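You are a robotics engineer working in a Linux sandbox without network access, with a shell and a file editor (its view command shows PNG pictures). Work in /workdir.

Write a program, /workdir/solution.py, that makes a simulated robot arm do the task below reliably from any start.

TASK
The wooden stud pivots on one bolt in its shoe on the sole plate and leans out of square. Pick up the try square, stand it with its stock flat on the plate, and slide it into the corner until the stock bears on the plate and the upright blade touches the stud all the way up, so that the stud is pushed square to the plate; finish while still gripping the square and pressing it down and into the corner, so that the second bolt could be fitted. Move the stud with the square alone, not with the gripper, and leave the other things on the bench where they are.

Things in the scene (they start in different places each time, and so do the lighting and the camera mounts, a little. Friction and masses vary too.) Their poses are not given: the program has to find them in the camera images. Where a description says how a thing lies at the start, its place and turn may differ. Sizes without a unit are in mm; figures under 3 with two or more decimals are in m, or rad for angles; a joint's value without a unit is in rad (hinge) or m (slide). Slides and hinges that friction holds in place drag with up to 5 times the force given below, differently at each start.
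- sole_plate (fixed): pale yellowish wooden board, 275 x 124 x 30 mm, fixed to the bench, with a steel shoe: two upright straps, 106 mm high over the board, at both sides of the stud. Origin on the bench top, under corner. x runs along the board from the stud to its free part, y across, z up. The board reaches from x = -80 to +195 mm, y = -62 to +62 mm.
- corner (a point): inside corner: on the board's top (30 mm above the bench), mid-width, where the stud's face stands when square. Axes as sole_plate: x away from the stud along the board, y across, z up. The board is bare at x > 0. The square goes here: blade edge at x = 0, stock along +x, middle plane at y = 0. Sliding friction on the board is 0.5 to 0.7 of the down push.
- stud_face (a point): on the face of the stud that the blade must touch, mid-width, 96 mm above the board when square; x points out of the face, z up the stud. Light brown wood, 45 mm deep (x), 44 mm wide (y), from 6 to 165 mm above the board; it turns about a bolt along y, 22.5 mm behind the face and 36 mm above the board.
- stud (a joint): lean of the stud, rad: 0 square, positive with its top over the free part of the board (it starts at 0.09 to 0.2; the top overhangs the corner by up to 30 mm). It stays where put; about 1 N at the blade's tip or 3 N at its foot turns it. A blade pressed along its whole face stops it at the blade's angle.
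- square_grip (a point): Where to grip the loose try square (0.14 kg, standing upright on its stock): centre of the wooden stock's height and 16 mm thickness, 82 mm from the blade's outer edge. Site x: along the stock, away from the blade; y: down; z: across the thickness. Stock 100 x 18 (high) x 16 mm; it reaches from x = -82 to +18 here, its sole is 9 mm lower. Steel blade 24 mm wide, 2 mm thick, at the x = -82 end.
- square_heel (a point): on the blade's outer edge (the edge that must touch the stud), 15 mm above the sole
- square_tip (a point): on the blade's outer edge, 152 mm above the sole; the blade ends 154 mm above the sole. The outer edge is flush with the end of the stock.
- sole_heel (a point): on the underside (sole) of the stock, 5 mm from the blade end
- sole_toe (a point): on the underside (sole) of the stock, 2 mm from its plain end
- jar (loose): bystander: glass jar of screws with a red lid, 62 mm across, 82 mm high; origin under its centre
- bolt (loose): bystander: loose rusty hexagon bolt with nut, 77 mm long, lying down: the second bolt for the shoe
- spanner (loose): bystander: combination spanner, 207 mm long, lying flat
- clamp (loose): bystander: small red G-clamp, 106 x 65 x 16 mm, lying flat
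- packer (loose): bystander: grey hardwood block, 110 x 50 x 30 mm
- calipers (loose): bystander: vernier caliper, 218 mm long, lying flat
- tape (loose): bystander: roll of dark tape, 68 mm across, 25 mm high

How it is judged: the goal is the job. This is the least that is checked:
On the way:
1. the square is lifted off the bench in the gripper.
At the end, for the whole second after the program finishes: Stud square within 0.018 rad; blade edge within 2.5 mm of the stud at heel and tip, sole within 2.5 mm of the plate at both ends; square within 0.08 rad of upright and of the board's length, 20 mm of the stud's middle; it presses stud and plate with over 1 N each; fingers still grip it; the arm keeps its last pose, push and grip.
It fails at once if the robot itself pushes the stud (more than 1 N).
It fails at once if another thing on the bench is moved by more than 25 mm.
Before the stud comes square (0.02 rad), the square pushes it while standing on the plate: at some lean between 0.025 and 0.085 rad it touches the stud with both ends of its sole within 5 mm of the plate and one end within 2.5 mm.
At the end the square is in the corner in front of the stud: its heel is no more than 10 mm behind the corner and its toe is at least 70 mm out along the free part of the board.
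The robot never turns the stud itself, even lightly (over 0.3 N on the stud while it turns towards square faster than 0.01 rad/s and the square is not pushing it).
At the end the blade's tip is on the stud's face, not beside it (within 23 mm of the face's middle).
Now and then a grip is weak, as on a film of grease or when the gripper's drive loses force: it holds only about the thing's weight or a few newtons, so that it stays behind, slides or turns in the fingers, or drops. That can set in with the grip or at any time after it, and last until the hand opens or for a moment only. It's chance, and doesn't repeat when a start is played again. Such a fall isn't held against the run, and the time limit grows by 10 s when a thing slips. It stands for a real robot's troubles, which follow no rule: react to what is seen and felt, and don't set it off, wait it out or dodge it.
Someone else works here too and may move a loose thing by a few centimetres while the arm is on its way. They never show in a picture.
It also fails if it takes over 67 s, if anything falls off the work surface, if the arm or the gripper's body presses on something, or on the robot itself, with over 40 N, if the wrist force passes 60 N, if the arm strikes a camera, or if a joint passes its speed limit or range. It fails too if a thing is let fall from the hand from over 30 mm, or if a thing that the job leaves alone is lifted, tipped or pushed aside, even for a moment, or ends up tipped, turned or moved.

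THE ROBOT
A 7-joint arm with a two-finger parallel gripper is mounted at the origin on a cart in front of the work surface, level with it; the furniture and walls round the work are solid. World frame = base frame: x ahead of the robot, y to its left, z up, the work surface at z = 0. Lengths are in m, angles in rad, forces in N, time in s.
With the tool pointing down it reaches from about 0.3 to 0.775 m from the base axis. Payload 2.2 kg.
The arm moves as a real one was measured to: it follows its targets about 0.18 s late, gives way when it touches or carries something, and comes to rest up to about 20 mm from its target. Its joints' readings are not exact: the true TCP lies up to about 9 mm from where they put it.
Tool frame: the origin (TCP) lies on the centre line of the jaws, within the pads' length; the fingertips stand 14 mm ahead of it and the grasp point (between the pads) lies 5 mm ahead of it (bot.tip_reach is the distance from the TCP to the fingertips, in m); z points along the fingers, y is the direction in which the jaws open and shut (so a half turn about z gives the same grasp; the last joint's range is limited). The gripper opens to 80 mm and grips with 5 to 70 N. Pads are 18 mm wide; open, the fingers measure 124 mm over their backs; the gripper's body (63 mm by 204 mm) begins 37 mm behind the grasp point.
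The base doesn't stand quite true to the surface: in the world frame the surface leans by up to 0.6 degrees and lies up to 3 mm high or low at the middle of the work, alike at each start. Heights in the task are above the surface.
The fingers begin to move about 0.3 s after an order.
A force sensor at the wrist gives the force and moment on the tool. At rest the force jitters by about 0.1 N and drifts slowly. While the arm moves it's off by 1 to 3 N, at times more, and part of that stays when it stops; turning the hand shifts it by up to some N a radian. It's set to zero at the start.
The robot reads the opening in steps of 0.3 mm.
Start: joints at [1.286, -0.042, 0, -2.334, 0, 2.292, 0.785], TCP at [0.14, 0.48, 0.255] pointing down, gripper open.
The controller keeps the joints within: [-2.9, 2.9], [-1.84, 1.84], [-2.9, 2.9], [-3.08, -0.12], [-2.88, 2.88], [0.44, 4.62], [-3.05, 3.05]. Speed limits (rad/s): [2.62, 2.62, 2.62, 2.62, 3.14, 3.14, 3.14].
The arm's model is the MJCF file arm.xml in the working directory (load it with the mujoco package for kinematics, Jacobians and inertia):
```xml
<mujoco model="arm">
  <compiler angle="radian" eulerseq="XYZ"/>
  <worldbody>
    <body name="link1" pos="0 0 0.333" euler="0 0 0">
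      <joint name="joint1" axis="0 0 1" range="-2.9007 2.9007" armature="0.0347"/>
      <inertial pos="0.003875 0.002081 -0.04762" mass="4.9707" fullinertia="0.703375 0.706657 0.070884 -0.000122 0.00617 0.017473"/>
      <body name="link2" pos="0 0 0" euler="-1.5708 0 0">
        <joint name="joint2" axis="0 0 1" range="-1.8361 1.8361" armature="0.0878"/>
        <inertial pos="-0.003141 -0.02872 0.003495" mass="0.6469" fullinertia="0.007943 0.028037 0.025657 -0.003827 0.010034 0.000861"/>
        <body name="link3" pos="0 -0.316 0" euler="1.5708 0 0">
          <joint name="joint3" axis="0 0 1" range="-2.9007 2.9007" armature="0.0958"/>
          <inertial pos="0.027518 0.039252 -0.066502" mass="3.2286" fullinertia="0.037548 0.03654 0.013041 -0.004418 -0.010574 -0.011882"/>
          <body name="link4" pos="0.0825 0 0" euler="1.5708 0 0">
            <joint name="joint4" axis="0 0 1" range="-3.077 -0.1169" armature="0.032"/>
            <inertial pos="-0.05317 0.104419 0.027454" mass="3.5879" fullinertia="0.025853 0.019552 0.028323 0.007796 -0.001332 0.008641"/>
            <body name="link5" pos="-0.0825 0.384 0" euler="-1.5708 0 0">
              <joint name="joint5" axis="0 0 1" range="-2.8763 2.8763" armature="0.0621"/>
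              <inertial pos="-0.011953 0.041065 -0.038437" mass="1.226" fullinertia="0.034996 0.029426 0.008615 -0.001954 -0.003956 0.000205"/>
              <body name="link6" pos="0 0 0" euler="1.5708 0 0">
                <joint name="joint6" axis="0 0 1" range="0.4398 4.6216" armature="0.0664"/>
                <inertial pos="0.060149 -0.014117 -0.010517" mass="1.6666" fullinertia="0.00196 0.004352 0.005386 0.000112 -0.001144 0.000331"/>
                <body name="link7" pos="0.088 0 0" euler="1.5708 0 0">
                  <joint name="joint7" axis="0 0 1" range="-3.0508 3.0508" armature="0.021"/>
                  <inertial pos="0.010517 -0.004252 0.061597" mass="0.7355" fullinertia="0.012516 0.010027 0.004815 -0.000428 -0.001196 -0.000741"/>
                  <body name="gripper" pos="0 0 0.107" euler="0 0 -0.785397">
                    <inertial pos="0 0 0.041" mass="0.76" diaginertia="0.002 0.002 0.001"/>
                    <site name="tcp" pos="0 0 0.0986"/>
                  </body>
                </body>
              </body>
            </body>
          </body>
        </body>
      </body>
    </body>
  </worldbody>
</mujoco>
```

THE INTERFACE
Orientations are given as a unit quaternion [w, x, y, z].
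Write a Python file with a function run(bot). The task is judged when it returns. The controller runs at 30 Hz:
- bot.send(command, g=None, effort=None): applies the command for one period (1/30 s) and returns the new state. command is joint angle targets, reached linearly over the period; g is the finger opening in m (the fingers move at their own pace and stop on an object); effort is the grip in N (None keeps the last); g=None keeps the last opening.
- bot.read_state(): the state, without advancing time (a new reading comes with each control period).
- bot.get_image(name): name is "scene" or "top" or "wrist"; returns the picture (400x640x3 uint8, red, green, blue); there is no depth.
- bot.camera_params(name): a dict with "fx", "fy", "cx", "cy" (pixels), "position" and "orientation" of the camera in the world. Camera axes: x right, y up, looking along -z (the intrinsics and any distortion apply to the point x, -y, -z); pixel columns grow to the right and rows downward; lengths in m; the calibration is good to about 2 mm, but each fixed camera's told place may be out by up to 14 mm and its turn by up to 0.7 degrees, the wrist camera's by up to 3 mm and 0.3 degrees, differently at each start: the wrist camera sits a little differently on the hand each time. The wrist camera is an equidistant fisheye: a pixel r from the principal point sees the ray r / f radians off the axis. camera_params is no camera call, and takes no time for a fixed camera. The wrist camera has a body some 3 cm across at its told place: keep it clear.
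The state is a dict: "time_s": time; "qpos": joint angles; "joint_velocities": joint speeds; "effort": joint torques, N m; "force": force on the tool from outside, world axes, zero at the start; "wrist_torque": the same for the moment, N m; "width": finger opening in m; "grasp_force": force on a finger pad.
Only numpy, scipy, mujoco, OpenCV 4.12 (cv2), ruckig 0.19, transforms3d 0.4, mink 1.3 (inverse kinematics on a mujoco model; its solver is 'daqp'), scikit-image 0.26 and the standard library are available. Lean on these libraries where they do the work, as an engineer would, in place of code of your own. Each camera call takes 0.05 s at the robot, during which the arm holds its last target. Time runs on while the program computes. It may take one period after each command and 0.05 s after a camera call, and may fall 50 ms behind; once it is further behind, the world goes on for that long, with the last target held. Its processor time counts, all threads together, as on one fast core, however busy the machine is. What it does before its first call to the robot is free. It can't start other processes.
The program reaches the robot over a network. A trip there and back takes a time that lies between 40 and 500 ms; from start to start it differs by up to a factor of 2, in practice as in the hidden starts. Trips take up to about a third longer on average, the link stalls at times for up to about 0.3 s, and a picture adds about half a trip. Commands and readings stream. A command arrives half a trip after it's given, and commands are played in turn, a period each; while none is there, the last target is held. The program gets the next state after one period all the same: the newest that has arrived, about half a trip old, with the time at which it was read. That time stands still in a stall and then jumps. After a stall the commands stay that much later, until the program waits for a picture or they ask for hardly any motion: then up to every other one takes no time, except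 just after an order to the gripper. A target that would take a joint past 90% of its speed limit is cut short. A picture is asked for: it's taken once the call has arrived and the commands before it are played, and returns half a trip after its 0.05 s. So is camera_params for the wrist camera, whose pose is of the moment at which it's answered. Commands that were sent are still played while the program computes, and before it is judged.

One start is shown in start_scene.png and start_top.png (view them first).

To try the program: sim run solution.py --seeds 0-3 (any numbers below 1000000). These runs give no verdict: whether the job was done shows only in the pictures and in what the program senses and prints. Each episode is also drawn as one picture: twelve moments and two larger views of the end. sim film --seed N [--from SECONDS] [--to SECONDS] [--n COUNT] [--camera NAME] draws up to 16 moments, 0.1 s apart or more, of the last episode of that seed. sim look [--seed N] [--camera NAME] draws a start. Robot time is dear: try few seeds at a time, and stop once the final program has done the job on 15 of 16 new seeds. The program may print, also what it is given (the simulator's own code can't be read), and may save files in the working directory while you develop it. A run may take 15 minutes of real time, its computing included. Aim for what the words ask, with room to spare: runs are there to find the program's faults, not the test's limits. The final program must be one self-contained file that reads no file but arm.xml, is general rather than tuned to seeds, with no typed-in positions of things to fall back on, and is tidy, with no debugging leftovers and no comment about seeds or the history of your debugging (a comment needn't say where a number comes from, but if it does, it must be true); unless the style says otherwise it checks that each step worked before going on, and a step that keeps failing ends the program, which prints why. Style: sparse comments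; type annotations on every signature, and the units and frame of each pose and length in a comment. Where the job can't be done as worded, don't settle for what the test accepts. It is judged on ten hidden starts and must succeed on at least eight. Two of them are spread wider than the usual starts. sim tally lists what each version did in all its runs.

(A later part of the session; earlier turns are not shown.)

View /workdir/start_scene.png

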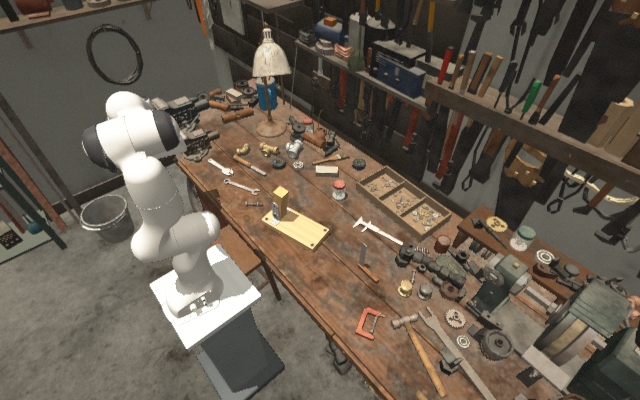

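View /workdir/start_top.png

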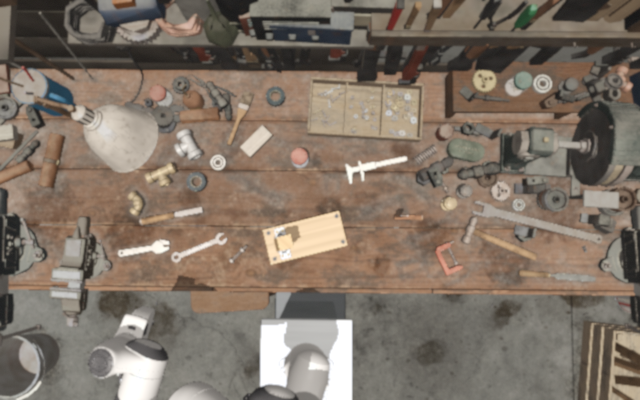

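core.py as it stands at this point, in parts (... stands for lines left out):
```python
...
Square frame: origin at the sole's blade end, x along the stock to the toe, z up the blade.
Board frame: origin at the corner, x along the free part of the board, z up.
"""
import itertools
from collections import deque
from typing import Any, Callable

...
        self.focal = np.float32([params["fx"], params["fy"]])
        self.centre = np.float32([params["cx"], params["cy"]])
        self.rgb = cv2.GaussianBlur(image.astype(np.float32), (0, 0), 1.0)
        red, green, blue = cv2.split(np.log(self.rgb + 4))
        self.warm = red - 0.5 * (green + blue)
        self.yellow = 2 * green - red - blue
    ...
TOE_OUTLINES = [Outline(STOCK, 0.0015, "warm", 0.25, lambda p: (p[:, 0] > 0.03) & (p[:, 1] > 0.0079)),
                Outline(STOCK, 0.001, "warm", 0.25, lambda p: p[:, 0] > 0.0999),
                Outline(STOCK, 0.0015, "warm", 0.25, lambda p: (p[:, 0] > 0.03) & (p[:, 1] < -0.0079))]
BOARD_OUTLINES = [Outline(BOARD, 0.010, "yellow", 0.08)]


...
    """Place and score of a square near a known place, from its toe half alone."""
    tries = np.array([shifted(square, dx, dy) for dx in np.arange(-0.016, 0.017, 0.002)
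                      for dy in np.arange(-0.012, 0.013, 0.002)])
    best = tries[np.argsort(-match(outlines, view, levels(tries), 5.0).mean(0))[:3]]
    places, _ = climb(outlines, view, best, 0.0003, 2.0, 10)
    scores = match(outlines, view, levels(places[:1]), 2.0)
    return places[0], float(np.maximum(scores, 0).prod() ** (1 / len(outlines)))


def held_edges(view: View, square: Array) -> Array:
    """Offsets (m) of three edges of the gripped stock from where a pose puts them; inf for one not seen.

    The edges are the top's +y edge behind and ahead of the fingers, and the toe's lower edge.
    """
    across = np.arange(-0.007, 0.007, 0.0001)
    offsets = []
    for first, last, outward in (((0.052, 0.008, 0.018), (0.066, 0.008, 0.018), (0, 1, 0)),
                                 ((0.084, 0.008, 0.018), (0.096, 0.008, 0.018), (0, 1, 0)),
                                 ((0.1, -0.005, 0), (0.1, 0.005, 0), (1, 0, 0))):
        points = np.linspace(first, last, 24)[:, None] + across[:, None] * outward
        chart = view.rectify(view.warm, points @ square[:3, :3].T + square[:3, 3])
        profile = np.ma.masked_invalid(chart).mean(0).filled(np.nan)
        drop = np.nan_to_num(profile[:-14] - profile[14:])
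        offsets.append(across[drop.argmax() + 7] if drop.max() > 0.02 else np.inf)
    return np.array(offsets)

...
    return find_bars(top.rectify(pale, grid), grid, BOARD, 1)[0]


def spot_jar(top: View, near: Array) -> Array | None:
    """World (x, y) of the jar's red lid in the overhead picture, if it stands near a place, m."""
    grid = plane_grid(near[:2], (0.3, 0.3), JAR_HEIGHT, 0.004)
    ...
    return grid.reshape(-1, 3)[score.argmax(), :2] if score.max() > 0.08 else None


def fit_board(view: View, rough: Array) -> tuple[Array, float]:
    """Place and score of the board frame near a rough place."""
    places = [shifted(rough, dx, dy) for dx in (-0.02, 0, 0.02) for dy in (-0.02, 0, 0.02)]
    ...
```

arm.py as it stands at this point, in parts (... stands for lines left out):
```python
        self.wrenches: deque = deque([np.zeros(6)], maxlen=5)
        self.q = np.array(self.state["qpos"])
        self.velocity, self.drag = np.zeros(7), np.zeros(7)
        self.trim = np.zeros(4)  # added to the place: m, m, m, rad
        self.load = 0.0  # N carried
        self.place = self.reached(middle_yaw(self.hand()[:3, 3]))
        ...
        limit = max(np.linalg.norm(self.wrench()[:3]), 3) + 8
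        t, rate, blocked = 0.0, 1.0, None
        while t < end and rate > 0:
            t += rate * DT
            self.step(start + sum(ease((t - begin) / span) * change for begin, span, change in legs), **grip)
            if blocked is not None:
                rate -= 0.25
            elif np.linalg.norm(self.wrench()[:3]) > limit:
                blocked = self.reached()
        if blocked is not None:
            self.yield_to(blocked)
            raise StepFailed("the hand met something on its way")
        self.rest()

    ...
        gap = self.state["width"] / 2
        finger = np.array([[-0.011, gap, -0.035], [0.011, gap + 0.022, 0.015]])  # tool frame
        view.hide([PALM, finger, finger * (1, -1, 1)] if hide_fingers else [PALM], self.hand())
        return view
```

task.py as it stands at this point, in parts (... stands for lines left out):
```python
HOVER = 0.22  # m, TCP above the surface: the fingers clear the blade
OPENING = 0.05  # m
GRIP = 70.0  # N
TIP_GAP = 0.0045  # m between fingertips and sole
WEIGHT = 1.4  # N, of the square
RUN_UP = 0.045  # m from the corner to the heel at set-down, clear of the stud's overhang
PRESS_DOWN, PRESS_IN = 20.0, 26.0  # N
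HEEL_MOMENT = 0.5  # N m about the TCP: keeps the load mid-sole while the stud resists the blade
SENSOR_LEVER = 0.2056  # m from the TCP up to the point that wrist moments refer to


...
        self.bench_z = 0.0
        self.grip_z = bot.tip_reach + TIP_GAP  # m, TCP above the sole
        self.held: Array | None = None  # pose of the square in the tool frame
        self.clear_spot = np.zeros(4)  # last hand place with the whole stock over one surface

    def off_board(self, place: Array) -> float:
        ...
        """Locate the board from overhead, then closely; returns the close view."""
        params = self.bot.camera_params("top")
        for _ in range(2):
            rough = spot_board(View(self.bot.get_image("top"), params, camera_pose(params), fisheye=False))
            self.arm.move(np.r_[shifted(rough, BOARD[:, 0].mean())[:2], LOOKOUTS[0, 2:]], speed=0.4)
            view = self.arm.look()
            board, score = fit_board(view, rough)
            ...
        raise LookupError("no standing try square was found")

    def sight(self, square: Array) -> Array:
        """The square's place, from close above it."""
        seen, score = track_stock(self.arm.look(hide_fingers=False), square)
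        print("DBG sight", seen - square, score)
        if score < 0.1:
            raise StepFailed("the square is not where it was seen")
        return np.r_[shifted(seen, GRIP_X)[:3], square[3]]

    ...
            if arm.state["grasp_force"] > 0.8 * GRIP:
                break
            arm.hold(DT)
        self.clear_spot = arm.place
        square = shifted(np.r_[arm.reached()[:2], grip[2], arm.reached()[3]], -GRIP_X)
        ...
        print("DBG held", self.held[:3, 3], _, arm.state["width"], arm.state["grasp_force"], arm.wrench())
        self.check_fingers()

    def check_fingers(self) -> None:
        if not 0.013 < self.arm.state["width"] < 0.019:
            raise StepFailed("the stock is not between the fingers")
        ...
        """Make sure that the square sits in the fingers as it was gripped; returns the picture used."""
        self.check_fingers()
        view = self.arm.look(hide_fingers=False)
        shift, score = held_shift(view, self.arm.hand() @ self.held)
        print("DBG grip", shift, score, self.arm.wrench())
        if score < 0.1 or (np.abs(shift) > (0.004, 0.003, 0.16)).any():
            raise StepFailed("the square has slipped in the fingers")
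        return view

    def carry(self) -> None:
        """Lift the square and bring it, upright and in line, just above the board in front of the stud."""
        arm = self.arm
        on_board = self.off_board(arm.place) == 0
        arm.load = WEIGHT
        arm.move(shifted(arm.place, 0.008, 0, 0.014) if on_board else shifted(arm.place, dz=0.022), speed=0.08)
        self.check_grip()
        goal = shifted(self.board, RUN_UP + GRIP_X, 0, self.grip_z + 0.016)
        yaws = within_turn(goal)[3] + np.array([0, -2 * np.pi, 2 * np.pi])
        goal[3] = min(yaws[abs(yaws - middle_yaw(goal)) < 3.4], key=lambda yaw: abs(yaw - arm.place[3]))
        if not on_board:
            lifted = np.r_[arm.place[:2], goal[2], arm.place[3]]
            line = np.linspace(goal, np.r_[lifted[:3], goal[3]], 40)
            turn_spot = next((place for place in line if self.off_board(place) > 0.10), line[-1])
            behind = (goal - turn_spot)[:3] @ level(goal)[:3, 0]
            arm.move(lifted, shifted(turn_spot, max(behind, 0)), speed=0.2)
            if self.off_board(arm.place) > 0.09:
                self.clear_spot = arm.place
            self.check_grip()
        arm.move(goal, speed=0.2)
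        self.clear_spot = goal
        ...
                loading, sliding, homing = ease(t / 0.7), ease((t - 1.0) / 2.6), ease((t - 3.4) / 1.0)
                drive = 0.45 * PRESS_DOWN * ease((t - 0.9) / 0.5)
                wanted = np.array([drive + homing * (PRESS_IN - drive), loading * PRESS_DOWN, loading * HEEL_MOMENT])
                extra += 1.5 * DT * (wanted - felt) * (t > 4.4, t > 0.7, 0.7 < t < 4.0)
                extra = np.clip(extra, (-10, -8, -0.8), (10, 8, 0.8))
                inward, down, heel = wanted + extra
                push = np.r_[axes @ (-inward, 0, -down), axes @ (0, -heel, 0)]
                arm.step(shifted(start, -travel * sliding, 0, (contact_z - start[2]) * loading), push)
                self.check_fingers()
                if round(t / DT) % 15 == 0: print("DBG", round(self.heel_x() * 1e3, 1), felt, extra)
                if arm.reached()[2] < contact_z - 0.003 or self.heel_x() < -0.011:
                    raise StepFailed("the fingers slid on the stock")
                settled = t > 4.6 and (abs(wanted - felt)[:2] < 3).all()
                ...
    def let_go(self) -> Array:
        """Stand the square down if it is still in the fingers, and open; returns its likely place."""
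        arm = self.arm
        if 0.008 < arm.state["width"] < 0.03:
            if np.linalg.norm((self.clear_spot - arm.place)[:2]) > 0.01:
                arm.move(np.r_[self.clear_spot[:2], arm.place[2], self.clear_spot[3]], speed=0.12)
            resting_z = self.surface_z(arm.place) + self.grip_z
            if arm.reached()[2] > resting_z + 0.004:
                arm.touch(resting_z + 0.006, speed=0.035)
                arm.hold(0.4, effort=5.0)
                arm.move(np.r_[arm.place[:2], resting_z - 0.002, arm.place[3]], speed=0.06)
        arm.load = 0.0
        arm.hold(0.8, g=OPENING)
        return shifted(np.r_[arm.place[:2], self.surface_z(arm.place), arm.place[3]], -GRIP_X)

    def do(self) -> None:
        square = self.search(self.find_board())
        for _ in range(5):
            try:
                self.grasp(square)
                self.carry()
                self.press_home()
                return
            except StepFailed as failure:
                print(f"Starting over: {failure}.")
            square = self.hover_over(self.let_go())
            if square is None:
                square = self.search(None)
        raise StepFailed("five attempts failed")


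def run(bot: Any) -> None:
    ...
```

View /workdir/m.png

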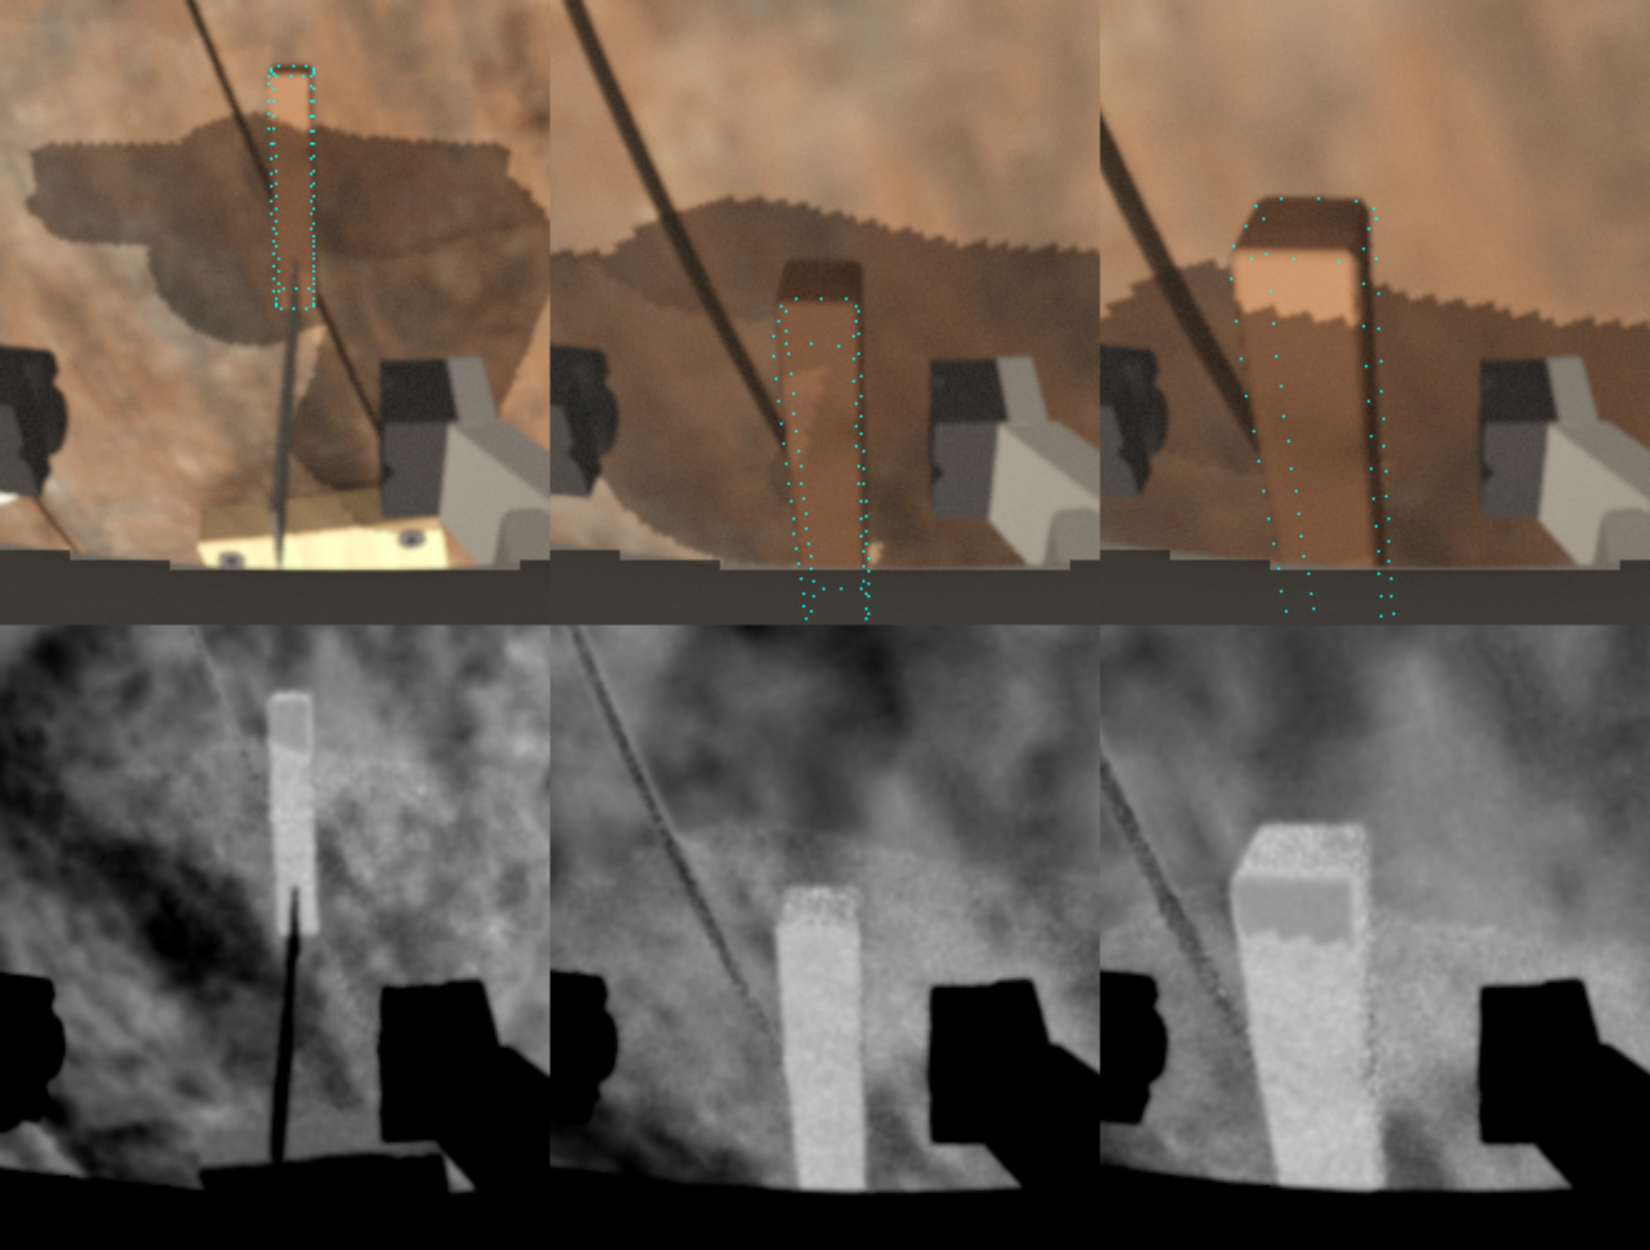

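```bash
cd /workdir; python - <<'E'
def sub(s,a,b):
    assert a in s,a
    return s.replace(a,b)
s=open('core.py').read()
s=sub(s,"np.log(self.rgb + 4)","np.log(self.rgb + 1)")
s=sub(s,"import itertools\n","import contextlib\nimport itertools\n")
s=sub(s,'''def pose(''','''class Blocked(StepFailed):
    """A free move met something; wrench is what was felt (world axes)."""

    def __init__(self, wrench: Array) -> None:
        super().__init__("the hand met something on its way")
        self.wrench = wrench


def pose(''')
s=sub(s,'''def ease(''','''def distance_to_path(point: Array, start: Array, end: Array) -> float:
    """Level distance from a point to a straight path, m."""
    path, offset = (end - start)[:2], point[:2] - start[:2]
    return float(np.linalg.norm(offset - path * np.clip(offset @ path / (path @ path + 1e-9), 0, 1)))


def ease(''')
s=sub(s,'''    best = tries[np.argsort(-match(outlines, view, levels(tries), 5.0).mean(0))[:3]]
''','''    merit = match(outlines, view, levels(tries), 5.0).mean(0) - 2 * np.linalg.norm(tries - square, axis=1)
    best = tries[np.argsort(-merit)[:2]]
''')
s=sub(s,"def held_edges(view: View, square: Array) -> Array:","def held_edges(view: View, square: Array, expected: Any = (0, 0, 0)) -> Array:")
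s=sub(s,"toe's lower edge.\n","toe's lower edge.\n    A colour step near the expected offset is preferred to a stronger one in the background.\n")
a=s.index("    for first, last, outward");b=s.index("        points = np.linspace(first")
s=s[:a]+"    for (first, last, outward), near in zip(HELD_EDGES, expected):\n"+s[b:]
s=sub(s,"profile[14:])\n","profile[14:]) * np.where(abs(across[7:-7] - near) < 0.001, 1, 0.4)\n")
s=sub(s,"drop.max() > 0.02","drop.max() > 0.015")
s=sub(s,"BOARD_OUTLINES =",'''# Both ends of an edge (square frame, m) and its outward direction.
HELD_EDGES = [((0.052, 0.008, 0.018), (0.066, 0.008, 0.018), (0, 1, 0)),
              ((0.084, 0.008, 0.018), (0.096, 0.008, 0.018), (0, 1, 0)),
              ((0.1, -0.005, 0), (0.1, 0.005, 0), (1, 0, 0))]
BOARD_OUTLINES =''')
a=s.index("def spot_jar");b=s.index("def fit_board")
s=s[:a]+'''def spot_jars(view: View, near: Array) -> list[Array]:
    """World position (m) of the jar's red lid if it is seen near a place, as a list of one or none."""
    grid = plane_grid(near[:2], (0.3, 0.3), JAR_HEIGHT, 0.004)
    red = -view.rectify(view.yellow, grid)
    radius = np.hypot(*np.mgrid[-12:13, -12:13]) * 0.004
    lid, ring = radius < JAR_RADIUS - 0.004, abs(radius - JAR_RADIUS - 0.01) < 0.006
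    score = cv2.filter2D(np.nan_to_num(red), -1, lid / lid.sum() - ring / ring.sum())
    score[cv2.dilate(np.uint8(np.isnan(red)), np.uint8(lid)) > 0] = 0
    print("DBG jar", score.max(), grid.reshape(-1, 3)[score.argmax()])
    return [grid.reshape(-1, 3)[score.argmax()]] if score.max() > 0.09 else []


'''+s[b:]
open('core.py','w').write(s)

s=open('arm.py').read()
s=sub(s,"            t += rate * DT\n","            t += rate * DT\n            self.trim *= 0.9\n")
s=sub(s,"blocked = self.reached()","blocked = self.reached(), self.wrench()")
s=sub(s,'''            self.yield_to(blocked)
            raise StepFailed("the hand met something on its way")''','''            self.yield_to(blocked[0])
            raise Blocked(blocked[1])''')
open('arm.py','w').write(s)

s=open('task.py').read()
s=sub(s,"TIP_GAP = 0.0045  # m between fingertips and sole\n","TIP_GAP = 0.0045  # m between fingertips and sole\nTIP_GAP_BY_JAR = 0.0095  # m, lifts the gripper's body over the jar's lid\n")
s=sub(s,'''        self.clear_spot =''' + ''' np.zeros(4)''','''        self.edges = np.zeros(3)  # held_edges() right after gripping, m
        self.jars: list[Array] = []
        self.sidestep = 0.0  # m across the stock, away from something that the hand met
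        self.clear_spot = np.zeros(4)''')
s=sub(s,'''            rough = spot_board(View(self.bot.get_image("top"), params, camera_pose(params), fisheye=False))
''','''            top = View(self.bot.get_image("top"), params, camera_pose(params), fisheye=False)
            rough = spot_board(top)
''')
s=sub(s,'''                return view
            self.arm.move(LOOKOUTS[1])
        raise StepFailed("the sole plate was not found")
''','''                self.note_jar(view, top)
                return view
            self.arm.move(LOOKOUTS[1])
        raise StepFailed("the sole plate was not found")

    def note_jar(self, close: View, top: View) -> None:
        """Locate the jar, and grip higher if the gripper's body will pass over it at the corner."""
        middle = shifted(self.board, 0.12)
        self.jars = spot_jars(close, middle) or spot_jars(top, middle)
        for jar in self.jars:
            along, across = np.linalg.solve(level(self.board), np.r_[jar, 1])[:2]
            print("DBG jar in board", along, across)
            if -0.01 < along < 0.21 and abs(across) < PALM[1, 1] + JAR_RADIUS + 0.012:
                self.grip_z = self.bot.tip_reach + TIP_GAP_BY_JAR
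''')
s=sub(s,"track_stock(self.arm.look(hide_fingers=False), square)","track_stock(self.arm.look(hide_fingers=False), square, TOE_OUTLINES)")
s=sub(s,'''"""The square's place, from close above it."""''','''"""The place of the sole under the grip, for the square seen from close above."""''')
s=sub(s,"if score < 0.1:\n            raise StepFailed(\"the square is not","if score < 0.08:\n            raise StepFailed(\"the square is not")
a=s.index("    def grasp");b=s.index("    def check_fingers")
s=s[:a]+'''    def straddle(self, square: Array) -> Array:
        """Bring the open fingers down beside the stock until they feel the surface; returns sight()'s place."""
        arm = self.arm
        try:
            arm.move(shifted(square, GRIP_X + 0.02, self.sidestep, 0.07), speed=0.13)
            grip = self.sight(square)
            arm.move(shifted(grip, 0, self.sidestep, 0.036), speed=0.1)
        except Blocked as blocked:
            force, moment = blocked.wrench.reshape(2, 3) @ level(square)[:3, :3]
            side = np.sign(moment[0] - (SENSOR_LEVER + PALM[1, 2]) * force[1])
            self.sidestep = float(np.clip(self.sidestep - 0.008 * side, -0.012, 0.012))
            raise
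        if not arm.touch(grip[2] - 0.002):
            raise StepFailed("no surface was felt beside the square")
        error = arm.reached()[2] - self.bot.tip_reach - grip[2]
        print("DBG touch", error, arm.wrench())
        if error > 0.015:
            raise StepFailed("a fingertip landed on something")
        if self.held is None:
            self.bench_z += error
            self.board[2] = self.bench_z + BOARD_TOP
        return shifted(grip, dz=error)

    def grasp(self, square: Array) -> None:
        """Grip the stock with the fingertips just off the surface, and note how it sits in the hand."""
        arm = self.arm
        grip = self.straddle(square)
        arm.move(shifted(grip, 0, self.sidestep, self.grip_z))
        goal = shifted(self.sight(shifted(grip, -GRIP_X)), 0, self.sidestep, self.grip_z)
        if np.linalg.norm((goal - arm.reached())[:2]) > 0.003:
            arm.move(goal)
        arm.settle(0.0015)
        arm.hold(0.6, g=0.0, effort=GRIP)
        for _ in range(30):
            if arm.state["grasp_force"] > 0.8 * GRIP:
                break
            arm.hold(DT)
        self.clear_spot, self.sidestep = arm.place, 0.0
        self.check_fingers()
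        view, hand = arm.look(hide_fingers=False), arm.reached()
        square, _ = track_stock(view, shifted(np.r_[hand[:2], grip[2], hand[3]], -GRIP_X), TOE_OUTLINES[:2])
        self.held = np.linalg.solve(arm.hand(), level(square))
        self.edges = held_edges(view, level(square))
        print("DBG held", self.held[:3, 3], _, self.edges * 1e3, arm.state["width"], arm.state["grasp_force"], arm.wrench())
        if not np.isfinite(self.edges).all():
            raise StepFailed("the stock is not seen between the fingers")

'''+s[b:]
a=s.index("        shift, score = held_shift");b=s.index("            raise StepFailed(\"the square has slipped")
s=s[:a]+'''        shift = held_edges(view, self.arm.hand() @ self.held, self.edges) - self.edges
        print("DBG grip", (shift * 1e3).round(1), self.arm.wrench()[2].round(2), self.arm.state["width"])
        if (np.abs(shift) > SLIP_LIMITS).any():
'''+s[b:]
s=sub(s,"SENSOR_LEVER =","SLIP_LIMITS = (0.0016, 0.001, 0.0016)  # m, for the HELD_EDGES\nSENSOR_LEVER =")
a=s.index("            lifted = np.r_");b=s.index("            self.check_grip()\n        arm.move(goal")
s=s[:a]+'''            lifted = np.r_[arm.place[:2], goal[2], arm.place[3]]
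            self.clear_spot = self.turning_spot(lifted, goal)
            arm.move(lifted, np.r_[self.clear_spot[:3], lifted[3]], self.clear_spot, speed=0.22)
'''+s[b:]
s=sub(s,'''            self.clear_spot = self.turning_spot(lifted, goal)
            arm.move(lifted, np.r_[self.clear_spot[:3], lifted[3]], self.clear_spot, speed=0.22)
''','''            spot = self.turning_spot(lifted, goal)
            arm.move(lifted, np.r_[spot[:3], lifted[3]], spot, speed=0.22)
            self.clear_spot = spot
''')
s=sub(s,'''    def carry(''','''    def turning_spot(self, start: Array, goal: Array) -> Array:
        """A hand place on the way, off the board and clear of the jar, where the square is turned into line."""
        def cost(spot: Array) -> float:
            total = np.linalg.norm((spot - start)[:2]) + 1.3 * np.linalg.norm((spot - goal)[:2])
            for jar in self.jars:
                gaps = (distance_to_path(jar, start, spot) - 0.11, distance_to_path(jar, spot, goal) - 0.06,
                        distance_to_path(jar, shifted(spot, -GRIP_X), shifted(goal, -GRIP_X)) - 0.04)
                total += 20 * sum(max(JAR_RADIUS - gap, 0) for gap in gaps)
            return float(total)

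        spots = [shifted(goal, dx, dy) for dx in np.arange(0, 0.23, 0.025) for dy in np.arange(-0.2, 0.21, 0.025)]
        return min((s for s in spots if self.off_board(s) > 0.092 and 0.33 < np.hypot(*s[:2]) < 0.74), key=cost)

    def carry(''')
s=sub(s,"extra += 1.5 * DT * (wanted - felt) * (t > 4.4, t > 0.7, 0.7 < t < 4.0)","extra += DT * (wanted - felt) * (1.5 * (t > 4.4), 1.2 * (t > 1.4), 3.0 * (0.7 < t < 4.0))")
s=sub(s,"(-10, -8, -0.8), (10, 8, 0.8)","(-10, -8, -1.0), (10, 8, 2.2)")
s=sub(s,"self.heel_x() < -0.011","self.heel_x() < -0.013")
s=sub(s,"% 15 == 0","% 30 == 15")
a=s.index("        if 0.008 < arm.state");b=s.index("        arm.load = 0.0\n        arm.hold(0.8")
s=s[:a]+'''        if 0.008 < arm.state["width"] < 0.03:
            with contextlib.suppress(Blocked):
                if np.linalg.norm(self.clear_spot[:2] - arm.place[:2]) > 0.01:
                    arm.move(np.r_[self.clear_spot[:2], arm.place[2], self.clear_spot[3]], speed=0.12)
            resting_z = self.surface_z(arm.place) + self.grip_z
            if arm.reached()[2] > resting_z + 0.004:
                arm.touch(resting_z + 0.006, speed=0.035)
                arm.hold(0.4, effort=5.0)
                with contextlib.suppress(Blocked):
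                    arm.move(np.r_[arm.place[:2], resting_z - 0.002, arm.place[3]], speed=0.06)
'''+s[b:]
a=s.index("    def do(");b=s.index("def run(")
s=s[:a]+'''    def do(self) -> None:
        view = self.find_board()
        for attempt in range(5):
            try:
                square = self.search(view) if attempt == 0 else self.hover_over(self.let_go())
                self.grasp(self.search(None) if square is None else square)
                self.carry()
                self.press_home()
                return
            except StepFailed as failure:
                print(f"Attempt {attempt + 1} failed: {failure}.")
        raise StepFailed("five attempts failed")


'''+s[b:]
open('task.py','w').write(s)
E
cat core.py arm.py task.py wrap.py side.py > dev.py; sim run dev.py --seeds 106,111,116,117,126,132 | grep -v "DBG board"
```

```text
seed 106: ran (30.87 s, 0.53 s of it while the program computed)
  peaks (forces smoothed over 0.04 s; joint_speed as a share of its limit): {'wrist_N': 31.47, 'joint_speed': 0.63}
  printed:
    [2.7] DBG jar 0.18628462 [ 0.7461 -0.0344  0.082 ]
    [2.7] DBG jar in board 0.17226047224126403 0.12745525897788668
    [2.7] DBG search [(array([ 0.4813, -0.2831,  0.    , -1.7642]), 0.3948665514526718)]
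    [5.5] DBG hover [(array([ 0.4932, -0.2882,  0.    , -1.7502]), 0.33565453706679693)]
    [7.5] DBG sight [ 0.0006  0.0036  0.     -0.036 ] 0.18610885374627345
    [9.7] DBG touch 0.0072760396950289925 [-2.6841  1.3297  5.5617  0.413   0.3605  0.0592]
    [10.4] DBG sight [-0.0006 -0.0035  0.     -0.036 ] 0.17947041478597503
    [12.1] DBG held [-0.0787 -0.0021  0.0221] 0.23870672318517638 [-0.1 -0.1  0.2] 0.015264 69.3087288737297 [ 0.0864 -0.903  -0.0222 -0.057  -0.0702  0.0086]
    [13.2] DBG grip [0. 0. 0.] -0.39 0.015264
    [15.6] DBG grip [-0.1 -0.1  0. ] -1.08 0.015264
    [17.3] DBG grip [-0.6 -0.2 -0.1] -1.16 0.015264
    [17.3] DBG over [-0.0016  0.0006  0.      0.    ] 0.4124054873741611
    [19.1] DBG contact -0.0007396026400146478 0.0457130721857771 [-1.064  -0.3148  2.8876  0.162   0.1753  0.0644]
    [19.6] DBG 45.7 [0.2981 2.5981 0.2051] [0. 0. 0.]
    [20.6] DBG 44.9 [ 4.0778 15.9259  0.2559] [0.     0.5305 0.5236]
    [21.6] DBG 21.6 [ 7.1016 21.9291  0.1878] [0.     1.0315 1.4101]
    [22.6] DBG 0.6 [ 7.7418 20.3031  0.3026] [ 0.     -0.2221  2.1417]
    [23.6] DBG -3.3 [21.6098 20.1044  0.2034] [ 0.7432 -0.4101  2.2   ]
    [24.1] DBG end -0.003475665026439906 -0.0009050487476791741 [24.6152 20.0866  0.1829] [ 2.644 -0.495  2.2  ] [ 0.9997  0.0205 -0.0121 -0.0035 -0.0206  0.9998 -0.0026  0.0009  0.012   0.0028  0.9999 -0.002 ]
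    [24.3] DBG grip [-0.3 -0.2 -0.2] 18.82 0.015264
    [29.5] The square is pressed into the corner.
    data/r11208.pkl
seed 111: ran (33.41 s, 0.48 s of it while the program computed)
  peaks (forces smoothed over 0.04 s; joint_speed as a share of its limit): {'wrist_N': 30.71, 'joint_speed': 0.7}
  printed:
    [2.2] DBG jar 0.05265211 [0.4506 0.2441 0.082 ]
    [2.2] DBG jar 0.12760413 [ 0.7226 -0.0239  0.082 ]
    [2.2] DBG jar in board 0.20300180473700866 0.27321548347485675
    [2.2] DBG search [(array([ 0.5325, -0.3048,  0.    ,  2.7514]), 0.3673457707352566)]
    [5.9] DBG hover [(array([ 0.5445, -0.3067,  0.    ,  2.7827]), 0.36427328850497087)]
    [8.0] DBG sight [-0.0028  0.0001  0.     -0.024 ] 0.158559204331759
    [10.0] DBG touch 0.0067501252258294776 [-2.0657  1.6788  4.6575  0.0975  0.3675 -0.0689]
    [10.8] DBG sight [-0.0041  0.002   0.     -0.018 ] 0.1375305877955173
    [12.6] DBG held [-0.0781  0.      0.0189] 0.1822447922540592 [ 0.3 -0.2  0.1] 0.015552 69.91701364517212 [-0.3366  0.1659 -0.0202 -0.1058 -0.0515 -0.0039]
    [13.6] DBG grip [0. 0. 0.] -1.2 0.015552
    [18.7] DBG grip [-0.1 -0.1 -0.4] -1.32 0.015552
    [20.3] DBG grip [-0.8 -0.2 -0.4] -1.46 0.015552
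    [20.3] DBG over [-0.0033  0.0017  0.      0.0072] 0.46562658357792175
    [21.9] DBG contact 0.0001427051087308992 0.04742990873594879 [-1.3599 -1.0775  5.321  -0.2631  0.2763 -0.0199]
    [22.4] DBG 47.4 [ 0.9718  5.1755 -0.0454] [0. 0. 0.]
    [23.4] DBG 45.3 [ 6.6442 19.9286 -0.1375] [0.     0.123  1.4528]
    [24.4] DBG 18.0 [ 6.5325 20.8145 -0.1737] [ 0.     -0.7839  2.2   ]
    [25.4] DBG -2.2 [ 7.2947 19.5732 -0.0689] [ 0.     -0.5188  2.2   ]
    [26.4] DBG -3.0 [23.5222 20.1193 -0.1704] [ 0.4236 -0.707   2.2   ]
    [26.9] DBG end -0.003010944477287662 -0.00034404951434245656 [24.9697 20.0706 -0.1792] [ 1.5041 -0.7432  2.2   ] [ 1.      0.004  -0.0079 -0.003  -0.004   1.     -0.0012  0.0022  0.0079  0.0012  1.     -0.0014]
    [27.0] DBG grip [-0.8 -0.1 -0.3] 18.6 0.015552
    [32.1] The square is pressed into the corner.
    data/r83635.pkl
seed 116: ran (64.48 s, 1.02 s of it while the program computed)
  peaks (forces smoothed over 0.04 s; joint_speed as a share of its limit): {'wrist_N': 30.91, 'joint_speed': 0.69}
  printed:
    [2.5] DBG jar 0.19088909 [ 0.7229 -0.0985  0.082 ]
    [2.5] DBG jar in board 0.2682899433083698 0.05101071175351807
    [2.5] DBG search [(array([ 0.6432, -0.3309,  0.    , -3.2016]), 0.3361684311292466)]
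    [6.8] DBG hover [(array([ 0.6537, -0.3304,  0.    ,  3.0649]), 0.4414576261442722)]
    [8.8] DBG sight [-0.0024  0.0004  0.     -0.018 ] 0.3426581219868309
    [10.9] DBG touch 0.007094451541115961 [-2.1854  2.5848  3.947   0.2478  0.3028 -0.0582]
    [11.6] DBG sight [-0.0043  0.0002  0.     -0.03  ] 0.2972540998999108
    [13.7] DBG held [-0.0784  0.0004  0.019 ] 0.3403901653849356 [-0.2 -0.2  0.2] 0.015552 69.87242460250854 [-0.4659  0.445   0.0787 -0.0822 -0.0818  0.0139]
    [14.9] DBG grip [-0.1  0.  -0.1] -1.5 0.015552
    [20.0] DBG grip [-0.9 -0.1  0.9] -1.29 0.015552
    [21.8] DBG grip [-0.9 -0.1  0.8] -1.4 0.015552
    [21.8] DBG over [-0.0032 -0.0015  0.      0.    ] 0.43690936675049225
    [23.2] DBG contact 0.008850651304184755 0.04541976308941027 [-0.4778  0.0412  2.546   0.2285  0.1976  0.0459]
    [23.7] DBG 45.5 [0.3644 2.7684 0.2622] [0. 0. 0.]
    [24.5] Attempt 1 failed: the fingers slid on the stock.
    [28.8] DBG hover [(array([ 0.6054,  0.0954,  0.0371, -1.2406]), 0.38181694964129154), (array([ 0.6044,  0.1028,  0.0071, -1.2406]), 0.3847775297674337)]
    [30.9] DBG sight [-0.0018 -0.001   0.     -0.006 ] 0.31007924364798617
    [33.3] DBG touch -0.0002529025978952326 [-3.7743 -0.3068  4.2724  0.04    0.4276  0.0402]
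    [34.1] DBG sight [ 0.0002  0.0006  0.     -0.024 ] 0.2936850729462053
    [35.1] DBG held [-0.0794  0.0021  0.0165] 0.38962365460719117 [-0.3  0.1  0.1] 0.015552 69.16357546113431 [-0.8219 -0.2604  0.1013 -0.0273 -0.0802  0.0105]
    [36.1] DBG grip [-0.3 -0.1  0.5] -1.36 0.015552
    [37.1] DBG grip [-0.3 -0.1  0.5] -1.16 0.015552
    [37.1] DBG over [0. 0. 0. 0.] 0.44927293771448046
    [38.5] DBG contact 0.004105340202528306 0.044961473592477236 [-1.5602 -0.3904  5.794   0.3493  0.5129  0.1164]
    [39.1] DBG 44.9 [-0.1591  5.341   0.4304] [0. 0. 0.]
    [39.9] Attempt 2 failed: the fingers slid on the stock.
    [42.9] DBG hover [(array([ 0.6035,  0.0967,  0.0371, -1.2546]), 0.3832392197042529), (array([ 0.6024,  0.1032,  0.0071, -1.2426]), 0.3867721558718648)]
    [45.1] DBG sight [-0.0018 -0.0009  0.     -0.006 ] 0.30985866825052116
    [47.5] DBG touch -0.0002384823589852425 [-3.5091 -0.3537  4.2001  0.0368  0.42    0.0344]
    [48.3] DBG sight [ 0.0008  0.0008  0.     -0.03  ] 0.2961673470377682
    [49.3] DBG held [-0.0797  0.0022  0.0164] 0.3869074026347736 [-0.3  0.2  0.2] 0.015552 69.21176039613783 [-1.1531 -0.2985  0.3761 -0.0083 -0.0162  0.037 ]
    [50.3] DBG grip [0.1 0.  0. ] -1.27 0.015552
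    [51.1] DBG grip [0.1 0.  0. ] -1.26 0.015552
    [51.1] DBG over [0. 0. 0. 0.] 0.45368101648413217
    [52.8] DBG contact -0.0012166715539343106 0.04471991313200461 [-0.8054 -0.5785  4.252   0.0137  0.2579  0.0201]
    [53.4] DBG 44.6 [0.6565 4.6445 0.1635] [0. 0. 0.]
    [54.4] DBG 42.6 [ 5.8379 19.9633  0.1145] [0.     0.0743 0.8456]
    [55.4] DBG 16.0 [ 5.9943 19.9844  0.1457] [ 0.     -0.1766  1.9765]
    [56.4] DBG 1.8 [ 8.7714 19.8347  0.269 ] [0.     0.0586 2.2   ]
    [57.4] DBG -3.0 [22.6321 20.1965  0.2317] [ 0.5628 -0.0293  2.2   ]
    [57.8] DBG end -0.003080779592344668 -0.0006622623463862637 [24.5127 20.1048  0.2258] [ 2.0661 -0.1213  2.2   ] [ 0.999  -0.044  -0.0069 -0.0031  0.0439  0.999  -0.0068 -0.0006  0.0072  0.0065  1.     -0.0015]
    [58.0] DBG grip [ 0.1 -0.1  0. ] 18.83 0.015552
    [63.1] The square is pressed into the corner.
    data/r41778.pkl
seed 117: ran (58.38 s, 1.12 s of it while the program computed)
  peaks (forces smoothed over 0.04 s; joint_speed as a share of its limit): {'wrist_N': 31.01, 'joint_speed': 0.64}; upsets: ['try_square was moved 29 mm at 4.0 s']
  printed:
    [2.5] DBG jar 0.19262996 [0.7491 0.0021 0.082 ]
    [2.5] DBG jar in board 0.1470035146469521 0.12492721959890044
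    [2.5] DBG search [(array([ 0.5113, -0.2523,  0.    , -1.869 ]), 0.37764593444545363)]
    [5.2] DBG hover [(array([ 0.5349, -0.2339,  0.    , -1.899 ]), 0.4308224266563196)]
    [6.2] DBG hover [(array([ 0.5341, -0.2335,  0.    , -1.901 ]), 0.42199235599237855)]
    [8.3] DBG sight [ 0.0005  0.0029  0.     -0.018 ] 0.2973966302482935
    [10.4] DBG touch 0.007159330069790583 [-3.8345  2.5642  4.988   0.2617  0.3348  0.0348]
    [11.2] DBG sight [-0.0015 -0.0029  0.     -0.03  ] 0.24092358956919518
    [12.7] DBG held [-0.0788 -0.0004  0.0214] 0.3284242602122734 [-0.2 -0.1  0. ] 0.015552 55.42573928833008 [-0.8574  0.7807 -0.0444 -0.0691 -0.1319  0.0306]
    [14.0] DBG grip [-0.9  0.2  0.9] -1.17 0.015264
    [16.3] DBG grip [-0.9  0.2  0.9] -1.62 0.015264
    [18.0] DBG grip [-0.9  0.2  0.6] -1.78 0.015264
    [18.0] DBG over [-0.0015 -0.0008  0.      0.001 ] 0.3416318741489064
    [18.9] DBG contact 0.004867442151717468 0.04461238615936388 [-0.8631 -0.224   3.5239  0.1817  0.1699  0.0577]
    [19.5] DBG 44.7 [0.0449 3.4655 0.2184] [0. 0. 0.]
    [20.2] Attempt 1 failed: the fingers slid on the stock.
    [23.2] DBG hover [(array([ 0.6431,  0.1219,  0.0372, -1.7042]), 0.43800852348903047), (array([ 0.6453,  0.1285,  0.0072, -1.7035]), 0.43695088433610246)]
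    [25.3] DBG sight [-0.0018 -0.003   0.     -0.018 ] 0.28683557265146586
    [27.9] DBG touch -0.00033150089926856086 [-3.9526  0.5905  4.7961 -0.1008  0.3723 -0.0137]
    [28.7] DBG sight [ 0.0013 -0.0004  0.     -0.036 ] 0.2592236100662647
    [29.7] DBG held [-0.0792  0.0024  0.022 ] 0.3561885999050495 [0.  0.  0.2] 0.015264 69.96636779105756 [-1.3129  0.7838  0.1246 -0.0348 -0.1189  0.0045]
    [30.7] DBG grip [-0.1  0.   0. ] -1.54 0.015264
    [31.5] DBG grip [-0.9 -0.2  0.9] -1.81 0.015264
    [31.5] DBG over [ 0.0001 -0.0011  0.     -0.0062] 0.3529781302118122
    [32.4] DBG contact 0.007014764273343684 0.04354042819304616 [-0.6311 -0.3707  3.2295  0.1449  0.1461  0.0593]
    [32.9] DBG 43.7 [0.5744 3.4104 0.2437] [0. 0. 0.]
    [33.7] Attempt 2 failed: the fingers slid on the stock.
    [36.8] DBG hover [(array([ 0.6405,  0.1194,  0.0372, -1.6915]), 0.4303108233328621), (array([ 0.6436,  0.1277,  0.0072, -1.6895]), 0.4390975017506472)]
    [38.9] DBG sight [-0.0015 -0.0007  0.     -0.012 ] 0.28738444844347016
    [41.4] DBG touch -0.0003078773187221995 [-4.0483  0.4125  4.326  -0.0962  0.3764 -0.0104]
    [42.3] DBG sight [ 0.0018 -0.0006  0.     -0.042 ] 0.2582612783233363
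    [43.3] DBG held [-0.0788  0.0023  0.0218] 0.35640972439767293 [0.  0.  0.1] 0.015264 69.9273017180279 [-1.1466  0.8195  0.0357 -0.0357 -0.1122  0.0031]
    [44.3] DBG grip [0. 0. 0.] -1.17 0.015264
    [45.1] DBG grip [0.  0.  0.3] -1.84 0.015264
    [45.1] DBG over [-0.0001  0.      0.      0.001 ] 0.3525417649049174
    [46.4] DBG contact -0.0011529810246871004 0.045023401458968285 [-1.1896 -0.4659  4.0816  0.0239  0.2193  0.0326]
    [46.9] DBG 45.1 [0.4366 4.2125 0.1013] [0. 0. 0.]
    [47.9] DBG 43.4 [ 4.3785 18.262   0.0662] [0.     0.2659 0.9834]
    [48.9] DBG 19.3 [ 6.2399 21.0876  0.1404] [ 0.     -0.5622  2.2   ]
    [49.9] DBG 3.7 [ 8.3383 20.3807  0.2153] [ 0.     -1.4933  2.2   ]
    [50.9] DBG -2.4 [20.6133 19.7589  0.1457] [ 0.9103 -1.5366  2.2   ]
    [51.5] DBG end -0.0025846813109836504 -0.00038043819278116286 [24.6283 19.9027  0.0946] [ 3.3586 -1.4126  2.2   ] [ 0.9994 -0.026  -0.0224 -0.0026  0.026   0.9997 -0.0002 -0.0045  0.0224 -0.0004  0.9997 -0.0025]
    [51.7] DBG grip [0.3 0.  0.3] 18.08 0.015264
    [57.0] The square is pressed into the corner.
    data/r19113.pkl
seed 126: ran (33.37 s, 0.47 s of it while the program computed)
  peaks (forces smoothed over 0.04 s; joint_speed as a share of its limit): {'wrist_N': 33.0, 'joint_speed': 0.63}; upsets: ['try_square was moved 18 mm at 3.9 s']
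  printed:
    [2.2] DBG jar 0.18244334 [0.71   0.0337 0.082 ]
    [2.2] DBG jar in board 0.25385677236133847 0.026876839341797604
    [2.2] DBG search [(array([ 0.5685, -0.326 ,  0.    , -2.2291]), 0.4131599587420637)]
    [5.0] DBG hover [(array([ 0.5854, -0.312 ,  0.    , -2.2451]), 0.3754533414570456)]
    [7.2] DBG sight [ 0.0021  0.0034  0.     -0.018 ] 0.27390219820236134
    [10.2] DBG touch 0.00796331610915735 [-13.6438   5.063    8.7057   0.4937   1.6879  -0.3356]
    [11.0] DBG sight [-0.003  -0.0025  0.     -0.018 ] 0.2160465207831219
    [13.7] DBG held [-0.0842 -0.0063  0.0164] 0.2795302309056741 [-0.1  0.   0.2] 0.016128 65.36174466717057 [-23.8695   9.1175   2.8947   0.7809   2.3383  -0.6648]
    [14.7] DBG grip [0.3 0.  0. ] -2.11 0.016128
    [17.9] DBG grip [ 0.4  0.  -0.2] -1.26 0.016128
    [19.6] DBG grip [-0.2  0.  -0.5] -1.2 0.016128
    [19.6] DBG over [-0.0003  0.002   0.     -0.0072] 0.423217486948348
    [21.8] DBG contact -0.00043558490252921384 0.0392471486534513 [-0.8147 -0.2525  3.4624 -0.1207  0.2018 -0.0075]
    [22.3] DBG 39.1 [-0.0697  4.9344 -0.0619] [0. 0. 0.]
    [23.3] DBG 36.0 [ 6.279  20.5038 -0.1182] [ 0.     -0.0105  1.4189]
    [24.3] DBG 16.8 [ 5.7858 19.8433 -0.1578] [ 0.     -0.4733  2.2   ]
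    [25.3] DBG -0.4 [ 6.8943 20.0486 -0.0826] [ 0.     -0.4799  2.2   ]
    [26.3] DBG -3.0 [22.237  19.8852 -0.18  ] [ 0.6103 -0.5287  2.2   ]
    [26.9] DBG end -0.003739902926590241 -0.0010050837657445272 [24.0077 20.0287 -0.0322] [ 2.662  -0.3933  2.2   ] [ 0.9986  0.0526 -0.0038 -0.0037 -0.0527  0.9972 -0.0527  0.0057  0.001   0.0528  0.9986 -0.0014]
    [27.0] DBG grip [-0.6  0.3 -0.1] 18.58 0.015552
    [32.0] The square is pressed into the corner.
    data/r33451.pkl
seed 132: ran (31.97 s, 0.45 s of it while the program computed)
  peaks (forces smoothed over 0.04 s; joint_speed as a share of its limit): {'wrist_N': 31.21, 'joint_speed': 0.69}
  printed:
    [2.6] DBG jar 0.13237944 [0.731  0.0153 0.082 ]
    [2.6] DBG jar in board 0.08843404658224546 0.15423226181583508
    [2.6] DBG search [(array([ 0.4993, -0.3017,  0.    ,  1.6602]), 0.42824029353755083)]
    [5.2] DBG hover [(array([ 0.5046, -0.3077,  0.    ,  1.6595]), 0.42745139733948195)]
    [7.2] DBG sight [-0.0023 -0.0002  0.      0.018 ] 0.22444115700457612
    [9.4] DBG touch 0.006732277081257497 [-4.0078  1.2094  6.5222  0.2353  0.6263  0.059 ]
    [10.2] DBG sight [0.0023 0.0039 0.     0.018 ] 0.2284972916240176
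    [11.7] DBG held [-0.0789  0.0009  0.0176] 0.26999567243115025 [ 0.2 -0.1  0. ] 0.015552 69.92291808128357 [ 0.0463 -0.1817 -0.2932 -0.0571 -0.0486  0.0016]
    [12.8] DBG grip [ 0.3  0.  -0.1] -0.9 0.015552
    [16.3] DBG grip [-0.9 -0.1 -0.2] -1.32 0.015552
    [18.0] DBG grip [-0.9 -0.1 -0.5] -1.51 0.015552
    [18.0] DBG over [-0.0036  0.0026  0.      0.    ] 0.4445460278970691
    [20.2] DBG contact -0.0008442948309543077 0.04606608513988361 [-0.8431 -0.0629  4.2253 -0.026   0.1624 -0.0086]
    [20.8] DBG 45.9 [ 0.2081  4.4152 -0.0244] [0. 0. 0.]
    [21.8] DBG 43.2 [ 5.9254 19.5648 -0.1605] [0.     0.1585 1.5084]
    [22.8] DBG 17.5 [ 6.1446 19.7895 -0.0571] [0.     0.1623 2.2   ]
    [23.8] DBG -1.9 [ 7.2639 19.887   0.0154] [0.     0.5514 2.2   ]
    [24.8] DBG -3.1 [22.9528 20.0556 -0.0567] [0.5099 0.5335 2.2   ]
    [25.2] DBG end -0.0032028002053697876 -0.0008767820391848979 [24.7473 20.0216 -0.0727] [1.7658 0.5138 2.2   ] [ 0.9998 -0.006  -0.018  -0.0032  0.0057  0.9999 -0.0153  0.0028  0.0181  0.0152  0.9997 -0.0023]
    [25.4] DBG grip [-0.9 -0.1 -0.4] 18.47 0.015552
    [30.6] The square is pressed into the corner.
    data/r62962.pkl
seed 106 drawn, picture: /workdir/pics/film_17_106.png
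seed 111 drawn, picture: /workdir/pics/film_17_111.png
seed 116 drawn, picture: /workdir/pics/film_17_116.png
seed 117 drawn, picture: /workdir/pics/film_17_117.png
seed 126 drawn, picture: /workdir/pics/film_17_126.png
seed 132 drawn, picture: /workdir/pics/film_17_132.png
6 run
```

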